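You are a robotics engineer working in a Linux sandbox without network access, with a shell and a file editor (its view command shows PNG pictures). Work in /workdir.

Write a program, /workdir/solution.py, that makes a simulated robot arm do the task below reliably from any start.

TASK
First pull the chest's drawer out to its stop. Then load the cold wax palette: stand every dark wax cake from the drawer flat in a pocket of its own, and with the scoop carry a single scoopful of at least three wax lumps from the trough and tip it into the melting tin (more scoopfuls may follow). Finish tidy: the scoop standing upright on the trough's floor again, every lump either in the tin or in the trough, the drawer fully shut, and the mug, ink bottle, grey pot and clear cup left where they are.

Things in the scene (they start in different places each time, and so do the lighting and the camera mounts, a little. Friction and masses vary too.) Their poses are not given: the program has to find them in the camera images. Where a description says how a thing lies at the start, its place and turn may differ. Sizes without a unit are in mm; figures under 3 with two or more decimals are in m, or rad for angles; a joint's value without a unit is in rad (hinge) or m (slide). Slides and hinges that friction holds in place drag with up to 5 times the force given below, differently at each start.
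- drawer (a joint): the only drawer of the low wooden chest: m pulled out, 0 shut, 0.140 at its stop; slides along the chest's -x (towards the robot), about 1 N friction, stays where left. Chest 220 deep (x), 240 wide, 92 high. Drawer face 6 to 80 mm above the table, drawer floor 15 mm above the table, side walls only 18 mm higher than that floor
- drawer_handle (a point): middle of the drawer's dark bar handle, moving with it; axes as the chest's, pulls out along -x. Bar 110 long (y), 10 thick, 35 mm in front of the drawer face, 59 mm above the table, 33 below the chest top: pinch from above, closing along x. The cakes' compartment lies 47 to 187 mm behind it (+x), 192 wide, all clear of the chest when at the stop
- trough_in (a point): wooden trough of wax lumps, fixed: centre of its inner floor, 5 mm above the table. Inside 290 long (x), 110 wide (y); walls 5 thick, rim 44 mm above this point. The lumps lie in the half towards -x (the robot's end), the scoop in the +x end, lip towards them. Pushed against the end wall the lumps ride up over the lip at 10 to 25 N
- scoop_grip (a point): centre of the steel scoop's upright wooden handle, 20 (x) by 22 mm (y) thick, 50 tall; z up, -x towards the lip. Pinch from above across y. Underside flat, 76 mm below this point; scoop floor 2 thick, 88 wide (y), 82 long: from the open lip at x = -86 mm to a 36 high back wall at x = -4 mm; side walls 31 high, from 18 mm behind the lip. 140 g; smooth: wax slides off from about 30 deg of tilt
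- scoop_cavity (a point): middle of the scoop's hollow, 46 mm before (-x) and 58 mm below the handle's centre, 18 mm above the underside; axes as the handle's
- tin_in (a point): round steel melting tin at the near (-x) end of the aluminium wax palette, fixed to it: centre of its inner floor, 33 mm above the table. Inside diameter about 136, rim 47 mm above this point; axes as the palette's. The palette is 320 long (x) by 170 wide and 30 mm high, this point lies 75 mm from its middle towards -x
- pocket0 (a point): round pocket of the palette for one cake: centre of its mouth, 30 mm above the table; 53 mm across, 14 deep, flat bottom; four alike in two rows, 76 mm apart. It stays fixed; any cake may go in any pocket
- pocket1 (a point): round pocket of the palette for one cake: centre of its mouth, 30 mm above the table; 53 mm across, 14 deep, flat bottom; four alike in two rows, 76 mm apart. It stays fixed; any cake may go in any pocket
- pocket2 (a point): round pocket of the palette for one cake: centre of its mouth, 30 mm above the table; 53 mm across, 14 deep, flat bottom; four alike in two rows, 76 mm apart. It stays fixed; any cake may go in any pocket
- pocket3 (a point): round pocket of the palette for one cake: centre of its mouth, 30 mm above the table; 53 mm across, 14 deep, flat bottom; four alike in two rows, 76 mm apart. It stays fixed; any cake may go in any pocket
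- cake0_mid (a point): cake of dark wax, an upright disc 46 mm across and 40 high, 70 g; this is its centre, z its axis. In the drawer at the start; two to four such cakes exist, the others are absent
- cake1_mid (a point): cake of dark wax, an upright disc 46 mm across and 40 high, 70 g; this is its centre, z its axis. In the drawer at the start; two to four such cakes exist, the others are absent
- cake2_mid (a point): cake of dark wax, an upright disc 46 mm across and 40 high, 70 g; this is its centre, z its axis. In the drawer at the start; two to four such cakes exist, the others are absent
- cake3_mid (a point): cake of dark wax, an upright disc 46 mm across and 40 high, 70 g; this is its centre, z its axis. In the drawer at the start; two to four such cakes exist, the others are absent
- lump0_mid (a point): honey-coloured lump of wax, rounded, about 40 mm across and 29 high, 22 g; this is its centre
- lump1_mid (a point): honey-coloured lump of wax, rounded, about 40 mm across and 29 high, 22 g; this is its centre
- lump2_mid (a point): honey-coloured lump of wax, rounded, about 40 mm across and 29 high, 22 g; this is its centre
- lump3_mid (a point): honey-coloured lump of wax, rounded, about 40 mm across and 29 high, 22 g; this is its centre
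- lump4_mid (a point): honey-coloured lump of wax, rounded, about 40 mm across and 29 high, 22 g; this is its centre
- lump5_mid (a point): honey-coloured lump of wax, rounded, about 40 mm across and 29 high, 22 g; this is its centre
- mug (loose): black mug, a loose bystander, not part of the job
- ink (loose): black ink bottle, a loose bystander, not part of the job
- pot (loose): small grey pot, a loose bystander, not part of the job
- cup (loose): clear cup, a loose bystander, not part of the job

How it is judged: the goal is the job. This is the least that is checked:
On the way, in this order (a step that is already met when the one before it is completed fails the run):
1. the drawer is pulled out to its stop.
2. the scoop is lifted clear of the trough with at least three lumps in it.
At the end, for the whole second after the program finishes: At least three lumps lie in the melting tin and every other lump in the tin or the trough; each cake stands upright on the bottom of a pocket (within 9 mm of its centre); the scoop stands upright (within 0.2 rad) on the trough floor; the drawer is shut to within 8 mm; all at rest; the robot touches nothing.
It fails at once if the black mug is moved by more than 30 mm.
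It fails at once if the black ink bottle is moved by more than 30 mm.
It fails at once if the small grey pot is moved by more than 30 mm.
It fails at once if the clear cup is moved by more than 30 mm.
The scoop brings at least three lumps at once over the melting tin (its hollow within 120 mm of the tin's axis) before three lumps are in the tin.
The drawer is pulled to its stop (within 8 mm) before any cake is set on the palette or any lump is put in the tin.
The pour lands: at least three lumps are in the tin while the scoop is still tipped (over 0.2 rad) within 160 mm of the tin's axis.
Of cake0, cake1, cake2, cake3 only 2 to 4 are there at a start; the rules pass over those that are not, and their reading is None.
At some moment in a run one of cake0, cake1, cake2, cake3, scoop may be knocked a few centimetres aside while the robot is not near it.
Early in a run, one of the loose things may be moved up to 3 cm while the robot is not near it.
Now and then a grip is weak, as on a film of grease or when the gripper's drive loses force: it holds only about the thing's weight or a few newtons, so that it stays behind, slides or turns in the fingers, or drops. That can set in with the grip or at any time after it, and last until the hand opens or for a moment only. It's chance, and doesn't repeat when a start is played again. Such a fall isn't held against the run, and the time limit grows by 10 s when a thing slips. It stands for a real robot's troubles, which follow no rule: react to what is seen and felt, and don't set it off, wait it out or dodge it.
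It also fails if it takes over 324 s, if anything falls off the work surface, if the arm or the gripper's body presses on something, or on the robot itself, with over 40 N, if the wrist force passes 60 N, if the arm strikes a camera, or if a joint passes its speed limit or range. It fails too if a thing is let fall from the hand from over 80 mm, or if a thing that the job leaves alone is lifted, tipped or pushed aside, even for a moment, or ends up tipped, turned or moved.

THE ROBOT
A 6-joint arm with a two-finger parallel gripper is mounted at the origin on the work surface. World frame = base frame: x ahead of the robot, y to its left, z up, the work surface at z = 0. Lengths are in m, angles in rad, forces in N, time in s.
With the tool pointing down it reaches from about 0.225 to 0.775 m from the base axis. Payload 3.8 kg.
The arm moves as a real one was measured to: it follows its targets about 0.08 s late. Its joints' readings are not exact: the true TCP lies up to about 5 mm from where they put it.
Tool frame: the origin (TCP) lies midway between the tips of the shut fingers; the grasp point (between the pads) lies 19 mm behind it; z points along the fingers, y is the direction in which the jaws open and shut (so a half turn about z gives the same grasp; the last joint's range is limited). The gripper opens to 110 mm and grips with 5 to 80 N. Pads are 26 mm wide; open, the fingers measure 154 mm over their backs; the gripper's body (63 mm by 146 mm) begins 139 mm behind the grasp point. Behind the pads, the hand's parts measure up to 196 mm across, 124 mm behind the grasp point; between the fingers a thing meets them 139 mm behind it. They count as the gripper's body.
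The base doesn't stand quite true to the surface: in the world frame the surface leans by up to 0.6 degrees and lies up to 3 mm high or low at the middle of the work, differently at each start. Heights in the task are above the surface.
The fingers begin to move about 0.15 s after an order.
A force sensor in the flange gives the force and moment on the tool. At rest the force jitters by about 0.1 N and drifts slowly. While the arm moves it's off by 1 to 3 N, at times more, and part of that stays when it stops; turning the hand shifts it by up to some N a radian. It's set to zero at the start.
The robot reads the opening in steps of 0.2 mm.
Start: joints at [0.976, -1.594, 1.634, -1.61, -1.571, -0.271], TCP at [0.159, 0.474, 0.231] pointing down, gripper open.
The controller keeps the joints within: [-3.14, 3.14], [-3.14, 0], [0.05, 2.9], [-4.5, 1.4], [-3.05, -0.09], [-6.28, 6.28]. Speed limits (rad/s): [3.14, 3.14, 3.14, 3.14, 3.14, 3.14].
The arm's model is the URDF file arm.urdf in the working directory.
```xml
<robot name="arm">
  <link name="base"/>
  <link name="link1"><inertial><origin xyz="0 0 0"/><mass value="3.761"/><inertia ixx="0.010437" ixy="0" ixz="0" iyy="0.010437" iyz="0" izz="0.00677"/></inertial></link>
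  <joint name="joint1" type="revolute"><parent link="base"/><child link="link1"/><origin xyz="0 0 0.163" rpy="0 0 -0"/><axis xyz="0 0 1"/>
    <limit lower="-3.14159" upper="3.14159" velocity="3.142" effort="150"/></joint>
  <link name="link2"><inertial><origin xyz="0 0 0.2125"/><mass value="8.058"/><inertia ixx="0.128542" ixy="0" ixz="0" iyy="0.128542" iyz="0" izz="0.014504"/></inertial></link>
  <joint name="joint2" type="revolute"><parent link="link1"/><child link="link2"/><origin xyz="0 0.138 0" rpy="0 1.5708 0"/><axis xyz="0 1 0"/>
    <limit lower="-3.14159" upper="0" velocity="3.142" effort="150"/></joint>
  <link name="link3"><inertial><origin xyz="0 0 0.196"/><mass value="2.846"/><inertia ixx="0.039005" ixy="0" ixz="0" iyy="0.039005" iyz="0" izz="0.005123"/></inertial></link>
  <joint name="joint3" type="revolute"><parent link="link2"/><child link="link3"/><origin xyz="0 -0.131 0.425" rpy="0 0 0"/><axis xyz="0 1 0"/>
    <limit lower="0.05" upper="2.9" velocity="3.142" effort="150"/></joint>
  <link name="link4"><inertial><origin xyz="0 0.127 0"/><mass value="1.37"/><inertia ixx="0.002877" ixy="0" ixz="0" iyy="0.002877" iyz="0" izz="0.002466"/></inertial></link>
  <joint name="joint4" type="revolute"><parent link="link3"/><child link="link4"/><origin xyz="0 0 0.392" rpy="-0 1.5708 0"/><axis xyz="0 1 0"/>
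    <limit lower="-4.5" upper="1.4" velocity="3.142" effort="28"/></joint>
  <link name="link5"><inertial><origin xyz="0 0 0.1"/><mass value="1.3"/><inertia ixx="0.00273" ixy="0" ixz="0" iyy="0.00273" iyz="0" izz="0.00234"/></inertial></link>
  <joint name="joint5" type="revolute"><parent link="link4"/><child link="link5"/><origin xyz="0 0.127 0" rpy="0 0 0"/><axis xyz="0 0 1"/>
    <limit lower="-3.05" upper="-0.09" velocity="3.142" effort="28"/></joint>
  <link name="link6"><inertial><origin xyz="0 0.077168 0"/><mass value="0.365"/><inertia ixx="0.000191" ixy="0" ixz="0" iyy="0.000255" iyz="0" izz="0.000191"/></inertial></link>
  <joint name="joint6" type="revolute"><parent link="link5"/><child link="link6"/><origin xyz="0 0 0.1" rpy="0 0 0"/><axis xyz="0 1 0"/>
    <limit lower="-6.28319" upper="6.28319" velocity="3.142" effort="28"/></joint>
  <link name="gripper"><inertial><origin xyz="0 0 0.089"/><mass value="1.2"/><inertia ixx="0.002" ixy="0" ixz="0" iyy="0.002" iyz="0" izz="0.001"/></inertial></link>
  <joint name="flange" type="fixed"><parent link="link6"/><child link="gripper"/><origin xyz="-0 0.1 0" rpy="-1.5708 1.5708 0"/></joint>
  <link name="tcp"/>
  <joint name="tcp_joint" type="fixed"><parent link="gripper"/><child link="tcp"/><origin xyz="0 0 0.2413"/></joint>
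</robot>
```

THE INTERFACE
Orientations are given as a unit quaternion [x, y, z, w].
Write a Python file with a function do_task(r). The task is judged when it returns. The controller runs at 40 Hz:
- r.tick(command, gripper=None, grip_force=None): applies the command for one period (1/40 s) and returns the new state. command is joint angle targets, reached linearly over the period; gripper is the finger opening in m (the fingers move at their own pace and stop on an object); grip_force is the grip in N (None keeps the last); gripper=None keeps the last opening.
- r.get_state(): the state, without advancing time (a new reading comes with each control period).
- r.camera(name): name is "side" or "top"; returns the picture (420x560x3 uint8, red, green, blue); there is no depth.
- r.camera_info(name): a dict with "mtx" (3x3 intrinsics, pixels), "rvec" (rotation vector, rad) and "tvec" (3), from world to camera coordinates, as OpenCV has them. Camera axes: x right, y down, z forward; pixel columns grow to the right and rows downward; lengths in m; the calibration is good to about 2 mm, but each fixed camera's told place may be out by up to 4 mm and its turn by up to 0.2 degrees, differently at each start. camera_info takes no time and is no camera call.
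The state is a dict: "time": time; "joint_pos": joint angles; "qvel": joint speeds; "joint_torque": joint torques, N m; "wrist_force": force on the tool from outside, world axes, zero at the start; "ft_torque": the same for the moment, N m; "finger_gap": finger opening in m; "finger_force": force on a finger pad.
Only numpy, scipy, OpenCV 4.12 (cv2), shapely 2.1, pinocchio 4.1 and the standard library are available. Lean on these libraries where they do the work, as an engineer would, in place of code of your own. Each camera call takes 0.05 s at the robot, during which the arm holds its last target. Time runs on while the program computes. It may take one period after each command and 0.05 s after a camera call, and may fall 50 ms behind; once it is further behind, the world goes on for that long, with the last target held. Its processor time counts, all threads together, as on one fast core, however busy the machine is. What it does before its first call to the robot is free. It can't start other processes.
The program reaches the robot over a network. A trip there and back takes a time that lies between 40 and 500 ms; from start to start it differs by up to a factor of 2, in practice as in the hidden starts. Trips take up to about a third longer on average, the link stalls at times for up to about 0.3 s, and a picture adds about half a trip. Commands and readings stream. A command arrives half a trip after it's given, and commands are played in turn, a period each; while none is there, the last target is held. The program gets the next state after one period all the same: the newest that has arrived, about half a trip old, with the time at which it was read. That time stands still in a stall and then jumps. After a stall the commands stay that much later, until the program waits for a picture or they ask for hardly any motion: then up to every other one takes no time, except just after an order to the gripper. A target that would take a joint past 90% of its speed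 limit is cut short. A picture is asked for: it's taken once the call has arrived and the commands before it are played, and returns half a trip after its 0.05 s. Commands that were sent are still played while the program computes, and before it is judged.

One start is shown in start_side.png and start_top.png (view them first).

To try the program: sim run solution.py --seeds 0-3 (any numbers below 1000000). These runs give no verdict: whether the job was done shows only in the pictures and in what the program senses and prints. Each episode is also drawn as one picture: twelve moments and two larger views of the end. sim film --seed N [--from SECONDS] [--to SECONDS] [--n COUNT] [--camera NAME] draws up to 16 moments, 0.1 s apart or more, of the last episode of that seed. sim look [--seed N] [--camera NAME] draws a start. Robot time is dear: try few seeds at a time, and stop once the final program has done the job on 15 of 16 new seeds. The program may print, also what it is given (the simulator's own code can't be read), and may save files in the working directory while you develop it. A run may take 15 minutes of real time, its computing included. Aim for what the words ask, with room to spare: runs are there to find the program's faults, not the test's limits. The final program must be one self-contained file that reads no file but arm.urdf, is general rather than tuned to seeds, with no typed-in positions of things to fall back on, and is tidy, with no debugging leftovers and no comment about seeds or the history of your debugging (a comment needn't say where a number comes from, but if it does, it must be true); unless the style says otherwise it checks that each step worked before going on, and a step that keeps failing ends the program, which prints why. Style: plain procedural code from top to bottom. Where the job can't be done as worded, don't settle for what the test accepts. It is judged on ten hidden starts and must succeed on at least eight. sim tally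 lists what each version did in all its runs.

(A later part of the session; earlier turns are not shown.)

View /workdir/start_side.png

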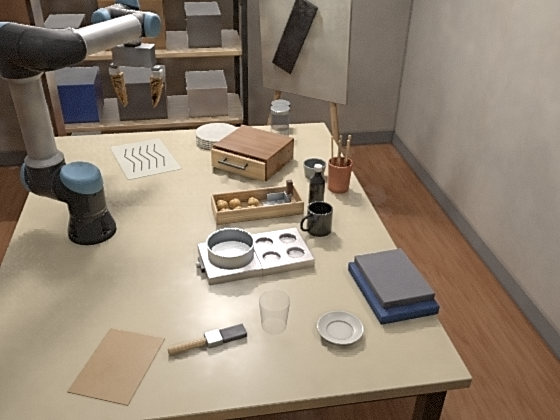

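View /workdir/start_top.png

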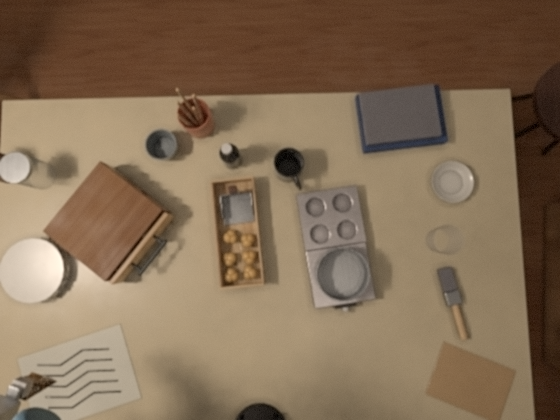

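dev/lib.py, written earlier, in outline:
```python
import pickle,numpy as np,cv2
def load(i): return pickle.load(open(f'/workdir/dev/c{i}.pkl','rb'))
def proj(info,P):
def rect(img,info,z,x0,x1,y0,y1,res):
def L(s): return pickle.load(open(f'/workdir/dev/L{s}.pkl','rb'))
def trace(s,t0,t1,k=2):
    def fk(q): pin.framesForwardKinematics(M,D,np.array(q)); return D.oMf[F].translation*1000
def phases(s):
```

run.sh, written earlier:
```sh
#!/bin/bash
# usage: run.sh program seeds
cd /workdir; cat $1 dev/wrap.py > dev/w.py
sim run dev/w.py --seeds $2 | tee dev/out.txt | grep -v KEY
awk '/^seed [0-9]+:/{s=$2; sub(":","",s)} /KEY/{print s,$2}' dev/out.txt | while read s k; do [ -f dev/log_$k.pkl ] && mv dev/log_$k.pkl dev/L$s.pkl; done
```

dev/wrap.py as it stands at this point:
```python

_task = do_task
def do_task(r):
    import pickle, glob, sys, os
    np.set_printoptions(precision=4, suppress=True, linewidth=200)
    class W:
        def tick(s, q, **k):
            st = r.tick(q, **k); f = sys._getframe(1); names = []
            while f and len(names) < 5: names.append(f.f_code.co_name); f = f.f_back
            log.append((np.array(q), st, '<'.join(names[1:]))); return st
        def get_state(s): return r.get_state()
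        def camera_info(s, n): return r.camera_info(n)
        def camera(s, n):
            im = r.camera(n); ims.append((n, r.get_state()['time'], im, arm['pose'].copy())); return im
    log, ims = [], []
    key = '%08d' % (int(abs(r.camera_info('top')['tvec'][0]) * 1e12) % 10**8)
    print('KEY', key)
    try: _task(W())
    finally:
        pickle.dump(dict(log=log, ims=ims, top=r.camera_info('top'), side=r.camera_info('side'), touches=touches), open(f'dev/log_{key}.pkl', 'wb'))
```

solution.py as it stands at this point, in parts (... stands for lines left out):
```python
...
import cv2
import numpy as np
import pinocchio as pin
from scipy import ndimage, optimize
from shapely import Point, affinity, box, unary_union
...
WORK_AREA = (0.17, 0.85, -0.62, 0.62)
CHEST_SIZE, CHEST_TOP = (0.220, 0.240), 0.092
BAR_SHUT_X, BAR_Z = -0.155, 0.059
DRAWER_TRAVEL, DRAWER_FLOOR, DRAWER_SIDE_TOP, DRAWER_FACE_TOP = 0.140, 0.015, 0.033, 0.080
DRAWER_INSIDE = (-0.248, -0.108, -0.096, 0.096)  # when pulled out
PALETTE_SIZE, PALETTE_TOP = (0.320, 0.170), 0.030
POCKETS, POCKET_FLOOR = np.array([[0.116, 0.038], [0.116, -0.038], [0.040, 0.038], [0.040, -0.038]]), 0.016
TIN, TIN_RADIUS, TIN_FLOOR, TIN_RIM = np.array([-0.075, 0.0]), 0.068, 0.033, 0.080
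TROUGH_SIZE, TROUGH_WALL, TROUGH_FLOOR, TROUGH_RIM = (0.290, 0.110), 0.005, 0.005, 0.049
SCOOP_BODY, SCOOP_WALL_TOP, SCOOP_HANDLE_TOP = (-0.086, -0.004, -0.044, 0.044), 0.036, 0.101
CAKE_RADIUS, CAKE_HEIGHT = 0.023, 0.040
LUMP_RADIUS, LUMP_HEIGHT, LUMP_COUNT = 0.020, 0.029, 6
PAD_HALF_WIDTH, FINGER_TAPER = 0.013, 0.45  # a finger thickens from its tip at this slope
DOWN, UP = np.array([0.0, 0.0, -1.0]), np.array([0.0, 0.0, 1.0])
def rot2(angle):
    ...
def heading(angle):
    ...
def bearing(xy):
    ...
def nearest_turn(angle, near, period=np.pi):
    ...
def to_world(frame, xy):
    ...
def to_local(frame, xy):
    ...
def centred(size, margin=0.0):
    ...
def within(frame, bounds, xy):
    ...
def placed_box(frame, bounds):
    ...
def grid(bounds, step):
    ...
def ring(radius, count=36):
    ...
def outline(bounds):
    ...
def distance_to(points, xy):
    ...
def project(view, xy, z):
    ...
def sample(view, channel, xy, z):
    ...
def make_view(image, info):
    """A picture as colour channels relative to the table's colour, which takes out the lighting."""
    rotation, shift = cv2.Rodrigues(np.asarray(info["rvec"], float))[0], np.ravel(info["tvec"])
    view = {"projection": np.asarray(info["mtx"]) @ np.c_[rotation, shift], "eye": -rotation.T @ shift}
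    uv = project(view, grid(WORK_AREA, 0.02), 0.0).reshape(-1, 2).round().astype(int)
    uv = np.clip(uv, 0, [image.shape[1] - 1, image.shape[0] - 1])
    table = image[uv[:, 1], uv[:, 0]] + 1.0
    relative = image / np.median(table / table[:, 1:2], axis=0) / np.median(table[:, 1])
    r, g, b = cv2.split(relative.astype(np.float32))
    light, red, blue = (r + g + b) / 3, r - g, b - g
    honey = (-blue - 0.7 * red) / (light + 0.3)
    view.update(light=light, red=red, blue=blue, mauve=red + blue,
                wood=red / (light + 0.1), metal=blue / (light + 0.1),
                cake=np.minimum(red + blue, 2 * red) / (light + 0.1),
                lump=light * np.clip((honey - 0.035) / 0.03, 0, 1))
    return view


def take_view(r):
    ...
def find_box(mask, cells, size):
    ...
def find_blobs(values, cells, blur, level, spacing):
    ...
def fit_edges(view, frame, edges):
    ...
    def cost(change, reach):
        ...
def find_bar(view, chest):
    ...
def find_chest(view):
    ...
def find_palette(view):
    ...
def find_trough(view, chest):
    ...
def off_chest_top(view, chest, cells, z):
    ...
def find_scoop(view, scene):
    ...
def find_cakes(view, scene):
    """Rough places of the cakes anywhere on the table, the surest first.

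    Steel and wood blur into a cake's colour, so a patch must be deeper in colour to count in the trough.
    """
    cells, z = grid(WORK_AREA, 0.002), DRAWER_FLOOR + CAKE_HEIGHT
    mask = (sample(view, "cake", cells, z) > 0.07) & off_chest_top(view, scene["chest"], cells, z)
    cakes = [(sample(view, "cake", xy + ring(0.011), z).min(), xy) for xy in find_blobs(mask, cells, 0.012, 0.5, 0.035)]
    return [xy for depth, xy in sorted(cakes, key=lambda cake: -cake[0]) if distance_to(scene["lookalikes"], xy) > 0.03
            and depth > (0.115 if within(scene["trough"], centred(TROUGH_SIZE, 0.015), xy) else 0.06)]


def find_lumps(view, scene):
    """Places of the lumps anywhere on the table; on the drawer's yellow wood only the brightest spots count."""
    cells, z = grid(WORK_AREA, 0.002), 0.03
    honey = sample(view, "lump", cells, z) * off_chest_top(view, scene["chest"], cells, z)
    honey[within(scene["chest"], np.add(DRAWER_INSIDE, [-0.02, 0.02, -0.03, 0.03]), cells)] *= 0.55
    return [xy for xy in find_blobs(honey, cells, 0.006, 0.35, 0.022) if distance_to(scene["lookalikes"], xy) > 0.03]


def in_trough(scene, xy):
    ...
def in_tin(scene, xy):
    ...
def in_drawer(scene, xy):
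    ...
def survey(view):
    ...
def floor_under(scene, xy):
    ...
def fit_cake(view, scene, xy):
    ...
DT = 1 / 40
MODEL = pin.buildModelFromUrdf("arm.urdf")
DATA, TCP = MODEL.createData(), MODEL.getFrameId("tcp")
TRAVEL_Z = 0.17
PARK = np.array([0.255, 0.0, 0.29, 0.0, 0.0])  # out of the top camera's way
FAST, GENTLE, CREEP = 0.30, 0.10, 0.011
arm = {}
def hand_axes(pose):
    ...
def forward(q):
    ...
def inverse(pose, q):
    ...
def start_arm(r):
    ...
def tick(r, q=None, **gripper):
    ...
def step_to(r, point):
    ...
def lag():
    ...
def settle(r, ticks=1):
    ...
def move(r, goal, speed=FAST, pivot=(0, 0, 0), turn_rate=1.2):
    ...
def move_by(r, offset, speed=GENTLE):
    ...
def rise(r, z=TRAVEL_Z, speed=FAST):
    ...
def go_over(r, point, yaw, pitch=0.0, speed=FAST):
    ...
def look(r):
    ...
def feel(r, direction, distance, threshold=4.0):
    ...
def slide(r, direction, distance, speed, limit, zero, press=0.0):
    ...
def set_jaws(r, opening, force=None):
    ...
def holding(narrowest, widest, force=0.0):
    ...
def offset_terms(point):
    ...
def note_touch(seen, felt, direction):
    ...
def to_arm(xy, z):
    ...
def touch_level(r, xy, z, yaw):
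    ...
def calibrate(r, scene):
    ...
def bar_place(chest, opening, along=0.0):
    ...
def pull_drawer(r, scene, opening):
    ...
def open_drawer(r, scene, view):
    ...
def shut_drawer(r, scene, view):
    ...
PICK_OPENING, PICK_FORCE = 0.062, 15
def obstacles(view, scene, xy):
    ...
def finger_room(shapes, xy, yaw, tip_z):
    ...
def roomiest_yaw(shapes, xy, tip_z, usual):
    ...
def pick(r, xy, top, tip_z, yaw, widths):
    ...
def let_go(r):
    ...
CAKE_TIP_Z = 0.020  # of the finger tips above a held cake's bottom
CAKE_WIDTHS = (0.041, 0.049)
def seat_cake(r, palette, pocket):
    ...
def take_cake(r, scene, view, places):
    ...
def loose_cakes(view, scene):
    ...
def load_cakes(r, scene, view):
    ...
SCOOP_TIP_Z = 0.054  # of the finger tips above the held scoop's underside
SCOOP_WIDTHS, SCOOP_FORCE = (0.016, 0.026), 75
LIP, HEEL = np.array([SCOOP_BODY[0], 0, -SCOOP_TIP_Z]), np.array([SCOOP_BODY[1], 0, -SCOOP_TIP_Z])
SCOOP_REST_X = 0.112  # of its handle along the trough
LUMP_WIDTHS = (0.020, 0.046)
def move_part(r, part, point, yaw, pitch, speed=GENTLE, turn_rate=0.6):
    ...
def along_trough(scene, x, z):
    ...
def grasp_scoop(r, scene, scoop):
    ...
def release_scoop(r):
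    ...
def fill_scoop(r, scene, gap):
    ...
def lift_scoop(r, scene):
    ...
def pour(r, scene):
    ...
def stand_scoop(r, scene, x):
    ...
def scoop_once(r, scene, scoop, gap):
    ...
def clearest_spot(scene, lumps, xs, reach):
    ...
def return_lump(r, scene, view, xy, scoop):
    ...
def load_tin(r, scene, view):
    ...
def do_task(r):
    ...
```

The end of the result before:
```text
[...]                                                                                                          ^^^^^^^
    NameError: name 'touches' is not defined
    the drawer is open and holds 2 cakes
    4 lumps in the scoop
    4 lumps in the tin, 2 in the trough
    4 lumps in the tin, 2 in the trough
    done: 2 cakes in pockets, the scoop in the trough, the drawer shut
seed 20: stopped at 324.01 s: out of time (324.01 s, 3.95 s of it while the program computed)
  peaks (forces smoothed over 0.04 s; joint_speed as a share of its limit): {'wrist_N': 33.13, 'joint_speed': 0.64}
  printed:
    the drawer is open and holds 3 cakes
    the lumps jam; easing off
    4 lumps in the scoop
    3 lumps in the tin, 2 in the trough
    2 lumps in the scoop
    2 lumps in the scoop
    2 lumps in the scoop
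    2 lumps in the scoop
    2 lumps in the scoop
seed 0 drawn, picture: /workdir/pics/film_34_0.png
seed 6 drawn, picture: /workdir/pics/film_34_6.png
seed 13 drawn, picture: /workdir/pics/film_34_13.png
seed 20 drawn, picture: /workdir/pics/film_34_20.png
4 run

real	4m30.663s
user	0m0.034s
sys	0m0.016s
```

```bash
cd /workdir; sed -i 's/touches=touches/touches=arm["touches"]/' dev/wrap.py
python3 - <<'E'
s=open('/workdir/dev/wrap.py').read()
s=s.replace("st = r.tick(q, **k);","\n            if log and log[-1][1]['time'] > 315: raise RuntimeError('dev: nearly out of time')\n            st = r.tick(q, **k);")
open('/workdir/dev/wrap.py','w').write(s)
E
sim film --seed 20 --from 108 --to 150 --n 12 --camera top; sim film --seed 0 --from 28 --to 75 --n 16 --camera top
```

View /workdir/pics/film_34_6.png

View /workdir/pics/film_34_20.png

```text
picture: /workdir/pics/part_1_20.png
picture: /workdir/pics/part_2_0.png
```

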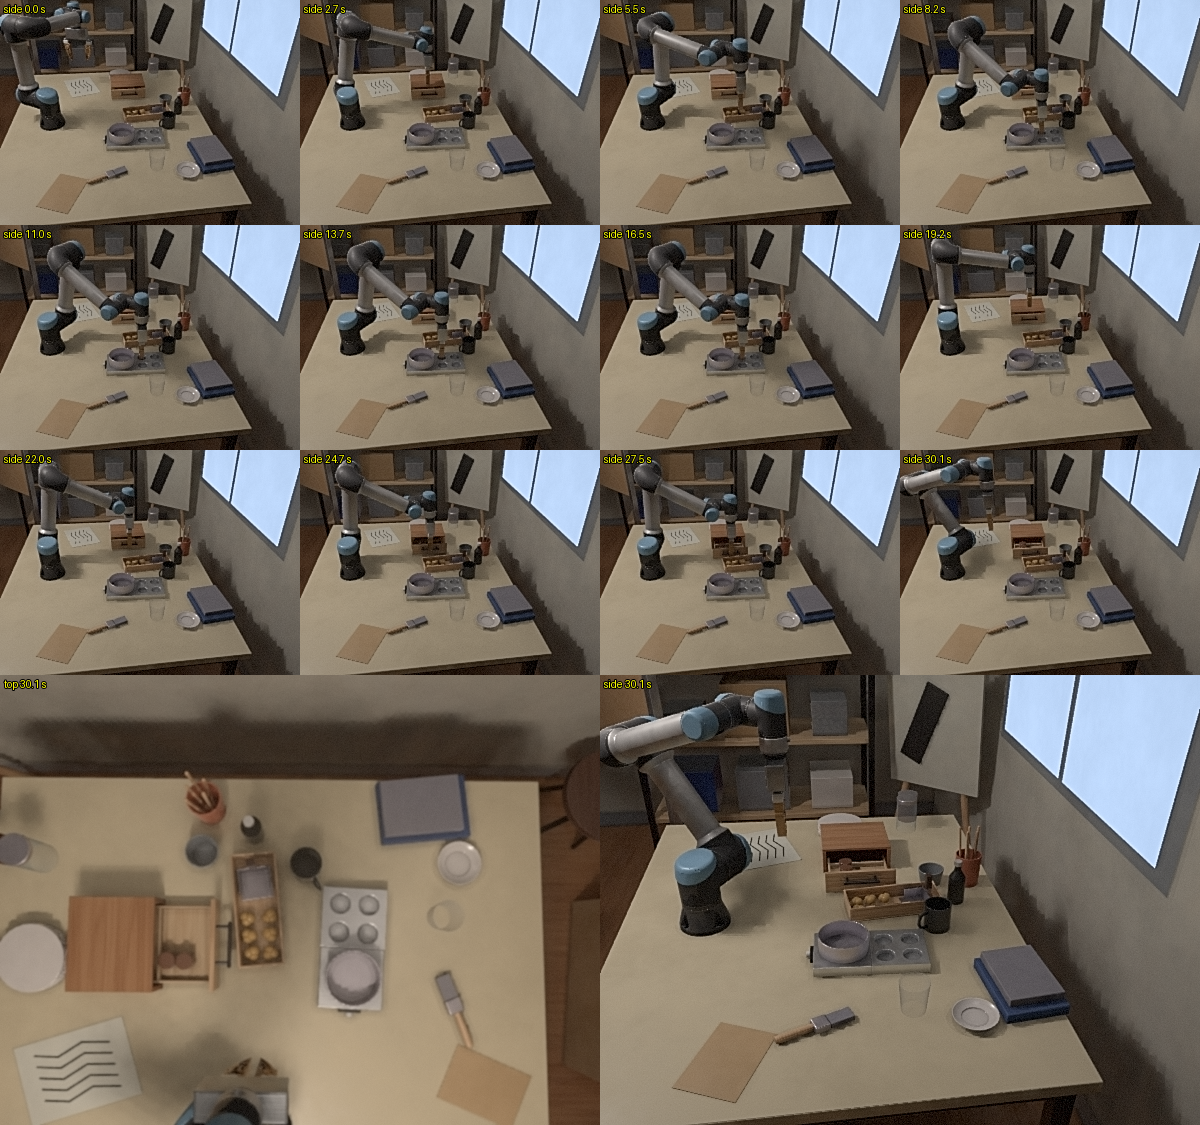

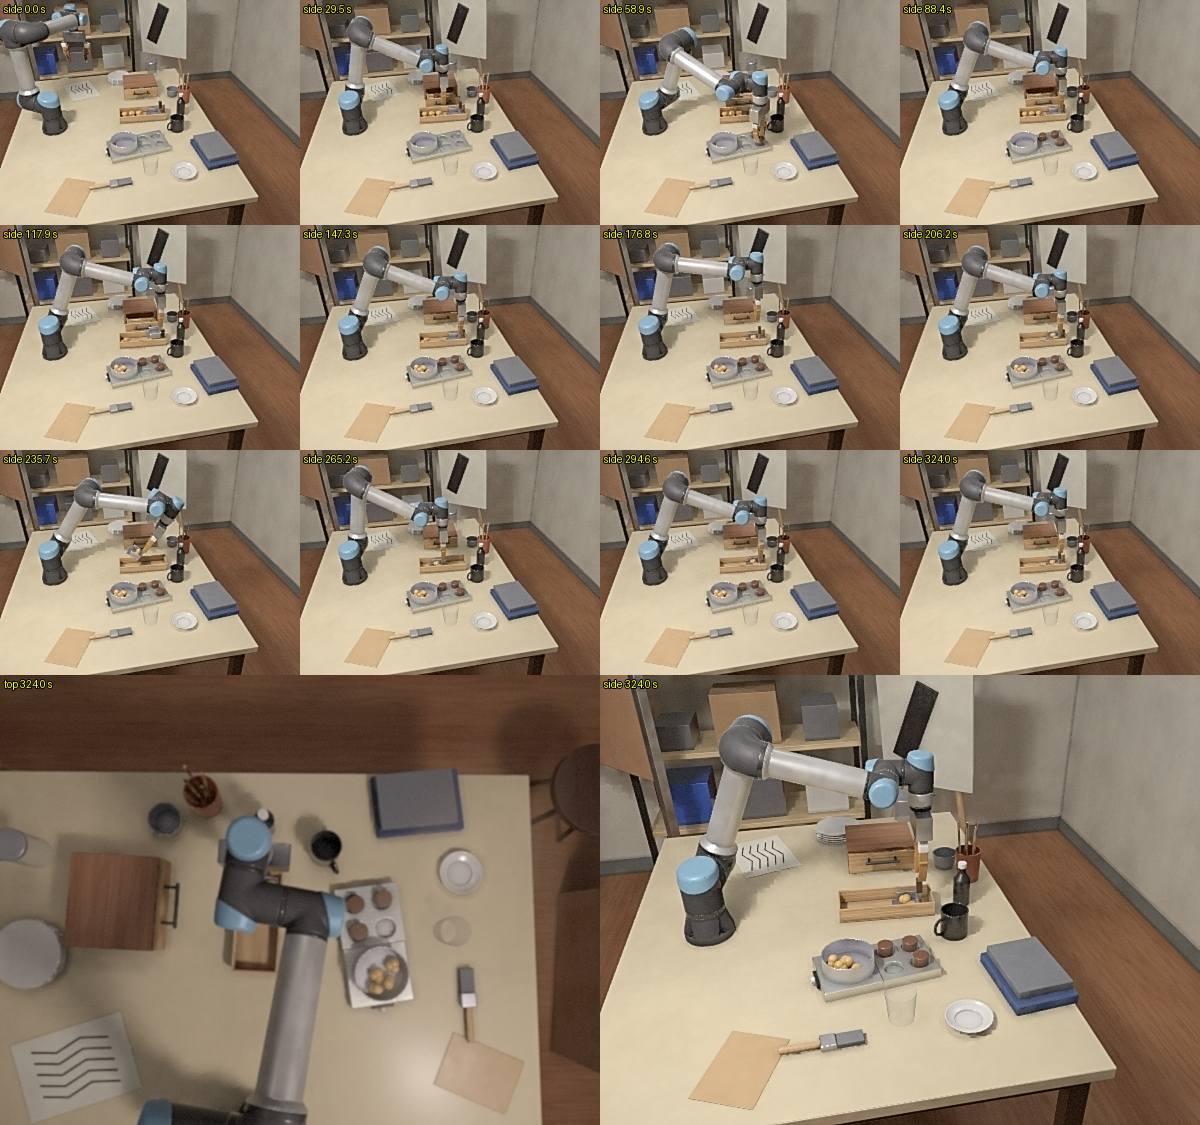

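```bash
cd /workdir; sed -i 's/> 315/> 138/' dev/wrap.py; dev/run.sh solution.py 6,20,0;  sed -i 's/> 138/> 315/' dev/wrap.py
```

```text
seed 6: ran (31.48 s, 0.49 s of it while the program computed)
  peaks (forces smoothed over 0.04 s; joint_speed as a share of its limit): {'wrist_N': 19.07, 'joint_speed': 0.4}
  printed:
    the drawer is open and holds 1 cakes
    stopped: fewer than two cakes are to be seen in the drawer
seed 20: ran (139.49 s, 1.73 s of it while the program computed)
  peaks (forces smoothed over 0.04 s; joint_speed as a share of its limit): {'wrist_N': 37.31, 'joint_speed': 0.64}
  printed:
    the drawer is open and holds 3 cakes
    the lumps jam; easing off
    4 lumps in the scoop
    stopped: dev: nearly out of time
seed 0: ran (139.47 s, 2.79 s of it while the program computed)
  peaks (forces smoothed over 0.04 s; joint_speed as a share of its limit): {'wrist_N': 19.93, 'joint_speed': 0.68}
  printed:
    the drawer is open and holds 4 cakes
    4 lumps in the scoop
    4 lumps in the tin, 2 in the trough
    stopped: dev: nearly out of time
seed 0 drawn, picture: /workdir/pics/film_37_0.png
seed 6 drawn, picture: /workdir/pics/film_37_6.png
seed 20 drawn, picture: /workdir/pics/film_37_20.png
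3 run
```

```bash
cd /workdir; cat >> dev/lib.py <<'E'
def views(s):
    import solution as S
    d=L(s); out=[]
    for j in range(len(d['ims'])//2):
        n,t,_,pose=d['ims'][2*j]
        if n!='top': continue
        im=np.mean([d['ims'][2*j][2],d['ims'][2*j+1][2]],0); v=S.make_view(im,d['top']); v['im']=im.astype(np.float32); v['t']=t; v['pose']=pose; v['park']=j==0 or (abs(pose[1])<1e-6); out.append(v)
    return out
def crop(v,f,b,z,res,ch='im',k=1.4):
    import solution as S
    uv=S.project(v,S.to_world(f,S.grid(b,res)),z).astype(np.float32); a=np.clip(cv2.remap(v[ch].astype(np.float32),uv[...,0],uv[...,1],cv2.INTER_CUBIC)*k,0,255).astype(np.uint8)
    return a if a.ndim==3 else cv2.applyColorMap(a,cv2.COLORMAP_JET)[...,::-1]
E
cat > dev/t8.py <<'E'
import sys,time;sys.path.insert(0,'dev');sys.path.insert(0,'.')
from lib import *
from solution import *
np.set_printoptions(precision=3,suppress=True,linewidth=200)
o=[]
for s in (20,0,4,5):
    V=views(s); sc=survey(V[0]); v=[v for v in V if v['park']][-1]; f=sc['palette']; b=(-.155,.005,-.08,.08)
    v['nb']=-v['metal']
    o.append(np.hstack([crop(v,f,b,.055,.0006),crop(v,f,b,.055,.0006,'lump',255),crop(v,f,b,.055,.0006,'nb',255/.3),crop(v,f,b,.055,.0006,'red',255/.2)]))
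V=views(6); sc=survey(V[0]); v=V[1]; f=sc['chest']; b=(-.255,-.095,-.06,.1)
o.append(np.hstack([crop(v,f,b,.055,.0006),crop(v,f,b,.055,.0006,'cake',255/.2),crop(v,f,b,.055,.0006,'mauve',255/.2),crop(v,f,b,.055,.0006,'light',200)]))
cv2.imwrite('dev/t.png',np.vstack(o)[...,::-1]); phases(20)
E
python3 dev/t8.py
```

View /workdir/dev/t.png

View /workdir/pics/part_2_0.png

```text
0.8 touch_level<calibrate | 0.8 go_over<touch_level | 2.8 settle<feel | 3.2 feel<touch_level | 4.6 touch_level<calibrate | 4.6 rise<go_over | 5.0 go_over<touch_level | 7.5 settle<feel | 7.9 feel<touch_level | 9.2 calibrate<do_task | 9.5 settle<feel | 9.8 feel<calibrate | 11.5 calibrate<do_task | 11.8 settle<feel | 12.2 feel<calibrate | 13.7 calibrate<do_task | 14.1 settle<feel | 14.4 feel<calibrate | 16.2 calibrate<do_task | 16.6 settle<feel | 17.0 feel<calibrate | 18.3 calibrate<do_task | 18.5 pull_drawer<open_drawer | 18.5 rise<go_over | 19.1 go_over<pull_drawer | 21.2 settle<feel | 21.6 feel<pull_drawer | 23.1 settle<feel | 23.4 settle<pull_drawer | 23.6 set_jaws<pull_drawer | 24.4 slide<pull_drawer | 28.9 settle<pull_drawer | 29.2 set_jaws<pull_drawer | 29.7 pull_drawer<open_drawer | 30.2 rise<look | 30.6 look<open_drawer | 32.5 pick<take_cake | 32.5 go_over<pick | 34.4 settle<feel | 34.9 feel<pick | 37.1 settle<feel | 37.4 set_jaws<pick | 38.4 pick<take_cake | 38.8 settle<pick | 39.1 rise<go_over | 39.6 go_over<seat_cake | 41.4 seat_cake<load_cakes | 42.2 settle<feel | 42.5 feel<seat_cake | 44.4 set_jaws<let_go | 45.0 let_go<load_cakes | 45.4 rise<look | 45.9 look<load_cakes | 47.9 pick<take_cake | 47.9 go_over<pick | 49.7 settle<feel | 50.2 feel<pick | 52.4 settle<feel | 52.7 set_jaws<pick | 53.7 pick<take_cake | 54.1 settle<pick | 54.4 rise<go_over | 54.9 go_over<seat_cake | 57.2 seat_cake<load_cakes | 58.0 settle<feel | 58.3 feel<seat_cake | 60.1 set_jaws<let_go | 60.6 let_go<load_cakes | 61.1 rise<look | 61.5 look<load_cakes | 64.5 pick<take_cake | 64.6 go_over<pick | 66.3 settle<feel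 | 66.8 feel<pick | 69.0 settle<feel | 69.4 set_jaws<pick | 70.3 pick<take_cake | 70.7 settle<pick | 71.0 rise<go_over | 71.5 go_over<seat_cake | 73.4 seat_cake<load_cakes | 74.2 settle<feel | 74.4 feel<seat_cake | 75.2 rise<seat_cake | 75.5 seat_cake<load_cakes | 75.7 settle<feel | 76.1 feel<seat_cake | 79.1 set_jaws<let_go | 79.6 let_go<load_cakes | 80.1 rise<look | 80.5 look<load_cakes | 82.7 grasp_scoop<scoop_once | 82.7 go_over<grasp_scoop | 84.5 settle<feel | 84.9 feel<grasp_scoop | 89.7 settle<feel | 90.0 set_jaws<grasp_scoop | 91.3 fill_scoop<scoop_once | 91.6 settle<fill_scoop | 92.0 settle<feel | 92.2 feel<fill_scoop | 92.9 settle<fill_scoop | 93.2 slide<fill_scoop | 102.8 fill_scoop<scoop_once | 103.1 settle<fill_scoop | 103.5 slide<fill_scoop | 104.7 fill_scoop<scoop_once | 104.8 settle<fill_scoop | 105.3 move_part<lift_scoop | 108.5 settle<lift_scoop | 109.3 pour<scoop_once | 109.8 move_part<pour | 114.6 pour<scoop_once | 115.4 move_part<pour | 117.1 go_over<stand_scoop | 119.1 settle<feel | 119.5 feel<stand_scoop | 124.9 set_jaws<release_scoop | 125.7 release_scoop<stand_scoop | 126.3 rise<look | 126.7 look<load_tin | 128.8 grasp_scoop<scoop_once | 128.9 go_over<grasp_scoop | 130.7 settle<feel | 131.2 feel<grasp_scoop | 136.1 settle<feel | 136.4 set_jaws<grasp_scoop | 137.6 fill_scoop<scoop_once | 137.9 settle<fill_scoop |
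```

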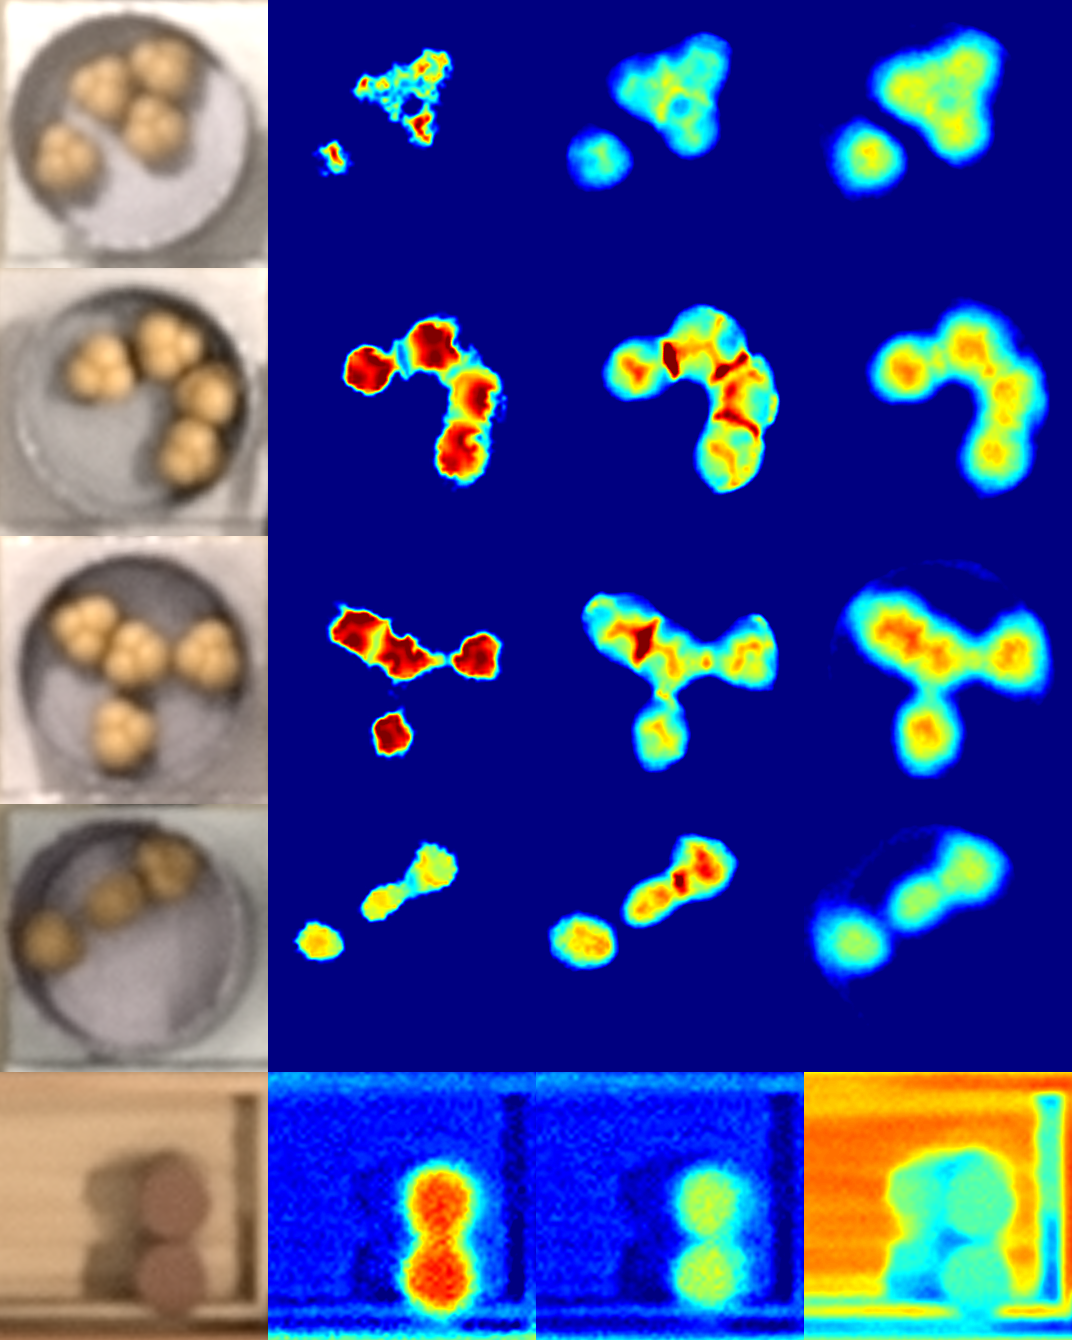

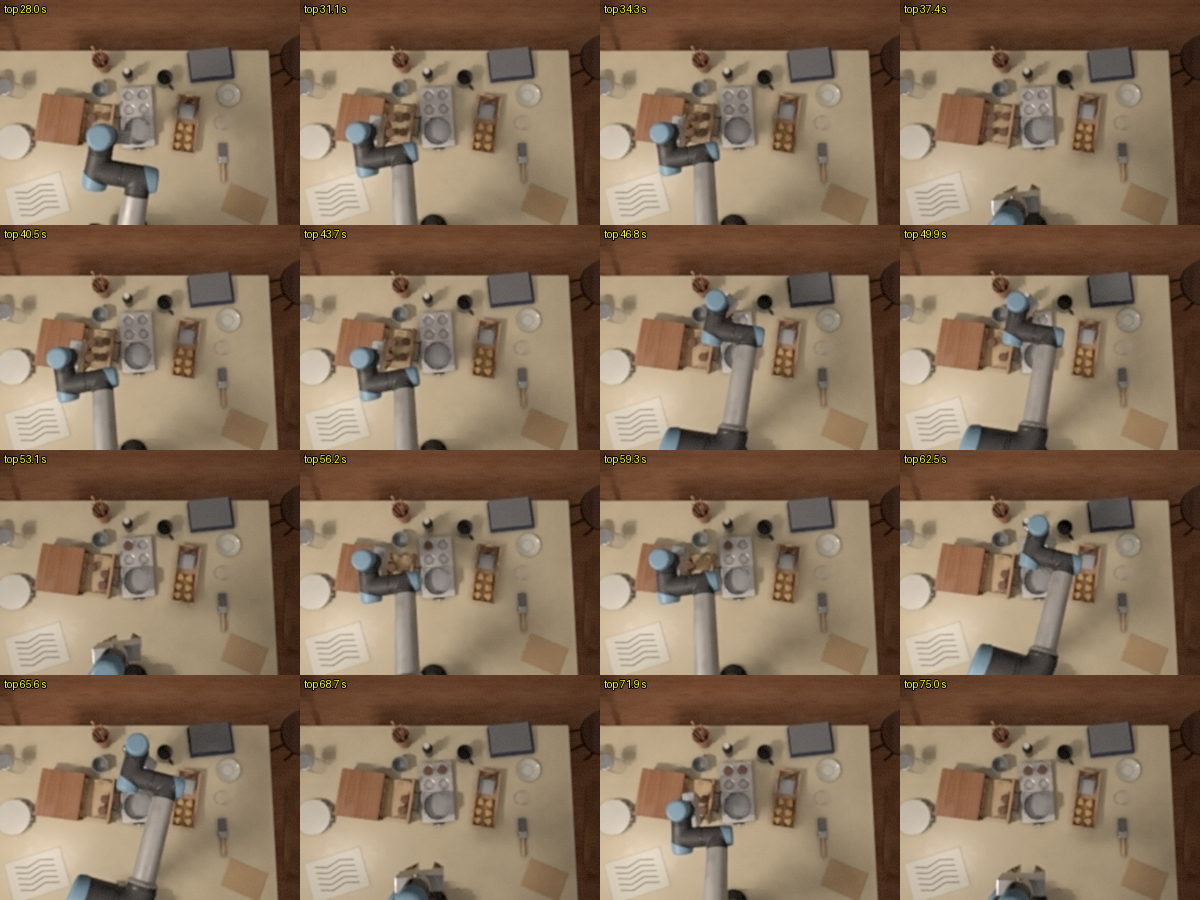

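```bash
cd /workdir; cat > dev/ed.py <<'E'
s=open('/workdir/solution.py').read()
def rep(a,b):
    global s
    assert s.count(a)==1,(s.count(a),a)
    s=s.replace(a,b)
    open('/workdir/solution.py','w').write(s)
E
python3 - <<'E'
import sys; sys.path.insert(0,'dev')
from ed import rep
rep('''    mask = (sample(view, "cake", cells, z) > 0.07) & off_chest_top(view, scene["chest"], cells, z)
    cakes = [(sample(view, "cake", xy + ring(0.011), z).min(), xy) for xy in find_blobs(mask, cells, 0.012, 0.5, 0.035)]
''','''    mask = ndimage.gaussian_filter(sample(view, "cake", cells, z), 1) > 0.08
    inset = ndimage.distance_transform_edt(mask & off_chest_top(view, scene["chest"], cells, z), sampling=0.002)
    cakes = [(sample(view, "cake", xy + ring(0.011), z).min(), xy) for xy in find_blobs(inset, cells, 0.003, 0.01, 0.035)]
''')
rep('''                lump=light * np.clip((honey - 0.035) / 0.03, 0, 1))''','''                lump=light * np.clip((honey - 0.035) / 0.03, 0, 1),
                pale_lump=light * np.clip((-blue / (light + 0.1) - 0.05) / 0.04, 0, 1))''')
rep('''    """Places of the lumps anywhere on the table; on the drawer's yellow wood only the brightest spots count."""
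''','''    """Places of the lumps anywhere on the table.

    They look paler on the metal palette, and on the drawer's yellow wood only the brightest spots count.
    """
''')
rep('''    honey = sample(view, "lump", cells, z) * off_chest_top(view, scene["chest"], cells, z)
''','''    honey = sample(view, "lump", cells, z) * off_chest_top(view, scene["chest"], cells, z)
    on_palette = within(scene["palette"], centred(PALETTE_SIZE, -0.004), cells)
    honey[on_palette] = sample(view, "pale_lump", cells[on_palette], z + PALETTE_TOP - 0.005)
''')
E
cat > dev/t9.py <<'E'
import sys,time;sys.path.insert(0,'dev');sys.path.insert(0,'.')
from lib import *
from solution import *
import solution as S
np.set_printoptions(precision=2,suppress=True,linewidth=200)
fb=S.find_blobs; last={}
def spy(values,cells,blur,level,spacing):
    sm=cv2.GaussianBlur(values.astype(np.float32),(0,0),blur/(cells[1,0,0]-cells[0,0,0])); last['f']=lambda xy: sm[tuple(np.round((xy-cells[0,0])/.002).astype(int))]
    return fb(values,cells,blur,level,spacing)
S.find_blobs=spy
for s in map(int,sys.argv[1:]):
    V=views(s); sc=survey(V[0])
    for v in V:
        if not v['park']: continue
        c=find_cakes(v,sc); cs=[last['f'](x)*1000 for x in c]; l=find_lumps(v,sc); ls=[last['f'](x) for x in l]
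        cells=to_world(sc['palette'],grid((-.15,0,-.075,.075),.002)); area=(sample(v,'red',cells,.055)>.05).sum()*4
        print(s,'%.0f'%v['t'],'cakes',np.array(cs).round(0),np.array([sample(v,'cake',x+ring(.011),.055).min() for x in c]),'lumps',''.join('T' if in_tin(sc,x) else 'r' if in_trough(sc,x) else 'X' for x in l),np.array(ls),area)
E
python3 dev/t9.py 0 4 5 6 20
cat > dev/stage_lie.py <<'E'

def do_task(r):
    start_arm(r); view = take_view(r); scene = survey(view); calibrate(r, scene); view = open_drawer(r, scene, view)
    scene.update(filled=[], cake_count=4)
    spots = [((0.40, -0.10), 0.0, -1.4), (to_world(scene['palette'], (0.078, 0.0)), 0.03, -1.2), ((0.60,-0.16), 0.0, -2.0), (to_world(scene['chest'], (-0.19,0.0)), 0.015, 2.2)]
    for xy, z, yaw in spots:
        loose = [c for c in find_cakes(view, scene) if in_drawer(scene, c)]
        if not loose: break
        if take_cake(r, scene, view, loose) is not None:
            go_over(r, to_arm(xy, z + 0.06), yaw, 1.05)
            feel(r, DOWN, 0.05, 3.0); let_go(r)
        view = look(r)
    for _ in range(80): tick(r)
    take_view(r)
E
cat solution.py dev/stage_lie.py > dev/a.py; dev/run.sh dev/a.py 5; python3 -c "
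import sys;sys.path.insert(0,'dev')
from lib import *
sheet(5,crop=(130,350,100,420),k=2)"
```

View /workdir/dev/t.png

```text
0 0 cakes [] [] lumps rrrrrr [0.94 0.93 0.9  0.9  0.86 0.83] 0
0 29 cakes [18. 20. 19. 18.] [0.16 0.16 0.16 0.15] lumps rrrrrr [0.91 0.9  0.87 0.87 0.85 0.83] 0
0 43 cakes [20. 18. 20. 17.] [0.17 0.16 0.16 0.15] lumps rrrrrr [0.91 0.9  0.88 0.87 0.85 0.83] 0
0 59 cakes [20. 21. 19. 18.] [0.17 0.16 0.16 0.15] lumps rrrrrr [0.91 0.9  0.87 0.87 0.85 0.83] 0
0 74 cakes [21. 20. 20. 18.] [0.17 0.16 0.16 0.16] lumps rrrrrr [0.9  0.9  0.87 0.87 0.85 0.83] 0
0 89 cakes [20. 21. 20. 20.] [0.17 0.17 0.16 0.16] lumps rrrrrr [0.9  0.9  0.87 0.86 0.85 0.83] 0
0 133 cakes [20. 21. 20. 20.] [0.17 0.17 0.17 0.16] lumps TTTTrr [0.94 0.93 0.88 0.87 0.82 0.75] 5372
4 0 cakes [] [] lumps rrrrrr [0.95 0.95 0.94 0.94 0.93 0.93] 0
4 30 cakes [16. 16. 16.] [0.16 0.15 0.15] lumps rrrrrr [0.97 0.97 0.97 0.95 0.95 0.95] 0
4 45 cakes [21. 16. 16.] [0.16 0.16 0.16] lumps rrrrrr [0.97 0.97 0.96 0.96 0.96 0.95] 0
4 59 cakes [21. 21. 16.] [0.17 0.16 0.15] lumps rrrrrr [0.97 0.97 0.97 0.96 0.96 0.95] 0
4 73 cakes [21. 22. 21.] [0.17 0.17 0.16] lumps rrrrrr [0.97 0.97 0.97 0.96 0.96 0.95] 0
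4 101 cakes [22. 21. 21.] [0.17 0.16 0.16] lumps TrTTrT [0.97 0.97 0.96 0.94 0.93 0.92] 5944
4 111 cakes [21. 22. 21.] [0.17 0.16 0.16] lumps TrTTrT [0.96 0.96 0.95 0.94 0.92 0.87] 5916
4 122 cakes [22. 21. 21.] [0.17 0.17 0.16] lumps rTTTTr [0.96 0.95 0.95 0.93 0.92 0.92] 5928
5 0 cakes [] [] lumps rrrrrr [0.94 0.92 0.89 0.89 0.88 0.86] 0
5 35 cakes [19. 21. 20. 19.] [0.16 0.13 0.12 0.11] lumps rrrrrr [0.93 0.92 0.89 0.89 0.87 0.86] 0
5 55 cakes [19. 19. 20. 20.] [0.16 0.16 0.12 0.12] lumps rrrrrr [0.93 0.92 0.89 0.89 0.88 0.86] 0
5 71 cakes [19. 19. 20. 20.] [0.16 0.16 0.12 0.11] lumps rrrrrr [0.93 0.92 0.89 0.89 0.88 0.86] 0
5 87 cakes [19. 19. 19. 20.] [0.17 0.16 0.16 0.12] lumps rrrrrr [0.93 0.92 0.89 0.89 0.88 0.86] 0
5 103 cakes [19. 19. 19. 18.] [0.16 0.16 0.16 0.15] lumps rrrrrr [0.93 0.92 0.89 0.89 0.88 0.86] 0
5 180 cakes [19. 19. 19. 18.] [0.16 0.16 0.16 0.15] lumps rrrTTT [0.91 0.89 0.89 0.61 0.59 0.58] 3324
5 188 cakes [19. 19. 18. 19.] [0.16 0.16 0.15 0.15] lumps rrrTTT [0.9  0.89 0.88 0.58 0.58 0.57] 3296
5 200 cakes [19. 19. 19. 18.] [0.17 0.16 0.16 0.16] lumps rrrTTT [0.88 0.87 0.87 0.6  0.58 0.56] 3272
6 0 cakes [] [] lumps rrrrrr [0.83 0.78 0.78 0.73 0.73 0.71] 0
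6 30 cakes [20. 19.] [0.15 0.15] lumps rrrrrr [0.79 0.78 0.77 0.69 0.69 0.67] 0
20 0 cakes [] [] lumps rrrrrr [0.89 0.89 0.87 0.86 0.84 0.82] 0
20 32 cakes [17. 17. 16.] [0.17 0.17 0.16] lumps rrrrrr [0.94 0.92 0.91 0.9  0.88 0.85] 0
20 48 cakes [17. 19. 16.] [0.16 0.16 0.15] lumps rrrrrr [0.94 0.92 0.91 0.89 0.88 0.85] 0
20 64 cakes [16. 20. 18.] [0.16 0.15 0.12] lumps rrrrrr [0.94 0.93 0.91 0.9  0.88 0.86] 0
20 82 cakes [20. 18. 18.] [0.16 0.13 0.12] lumps rrrrrr [0.95 0.93 0.92 0.9  0.88 0.86] 0
20 128 cakes [20. 19. 17.] [0.15 0.13 0.11] lumps TTTTrr [0.99 0.98 0.98 0.95 0.91 0.88] 4624
seed 5: stopped at 56.69 s: the program stopped with an error, or used up its computing time (56.69 s, 1.02 s of it while the program computed)
  peaks (forces smoothed over 0.04 s; joint_speed as a share of its limit): {'wrist_N': 28.21, 'joint_speed': 0.63}
  printed:
    Traceback (most recent call last):
      File "/workdir/dev/w.py", line 963, in do_task
        try: _task(W())
             ~~~~~^^^^^
      File "/workdir/dev/w.py", line 939, in do_task
        go_over(r, to_arm(xy, z + 0.06), yaw, 1.05)
        ~~~~~~~^^^^^^^^^^^^^^^^^^^^^^^^^^^^^^^^^^^^
      File "/workdir/dev/w.py", line 417, in go_over
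        move(r, [*point[:2], max(point[2], TRAVEL_Z), yaw, pitch], speed)
        ~~~~^^^^^^^^^^^^^^^^^^^^^^^^^^^^^^^^^^^^^^^^^^^^^^^^^^^^^^^^^^^^^
      File "/workdir/dev/w.py", line 395, in move
        path.append(inverse(pose, path[-1]))
                    ~~~~~~~^^^^^^^^^^^^^^^^
      File "/workdir/dev/w.py", line 347, in inverse
        raise RuntimeError(f"the arm cannot reach {np.round(pose, 3)}")
    RuntimeError: the arm cannot reach [ 0.465 -0.337  0.17  -1.082  0.986]
seed 5 drawn, picture: /workdir/pics/film_38_5.png
1 run
```

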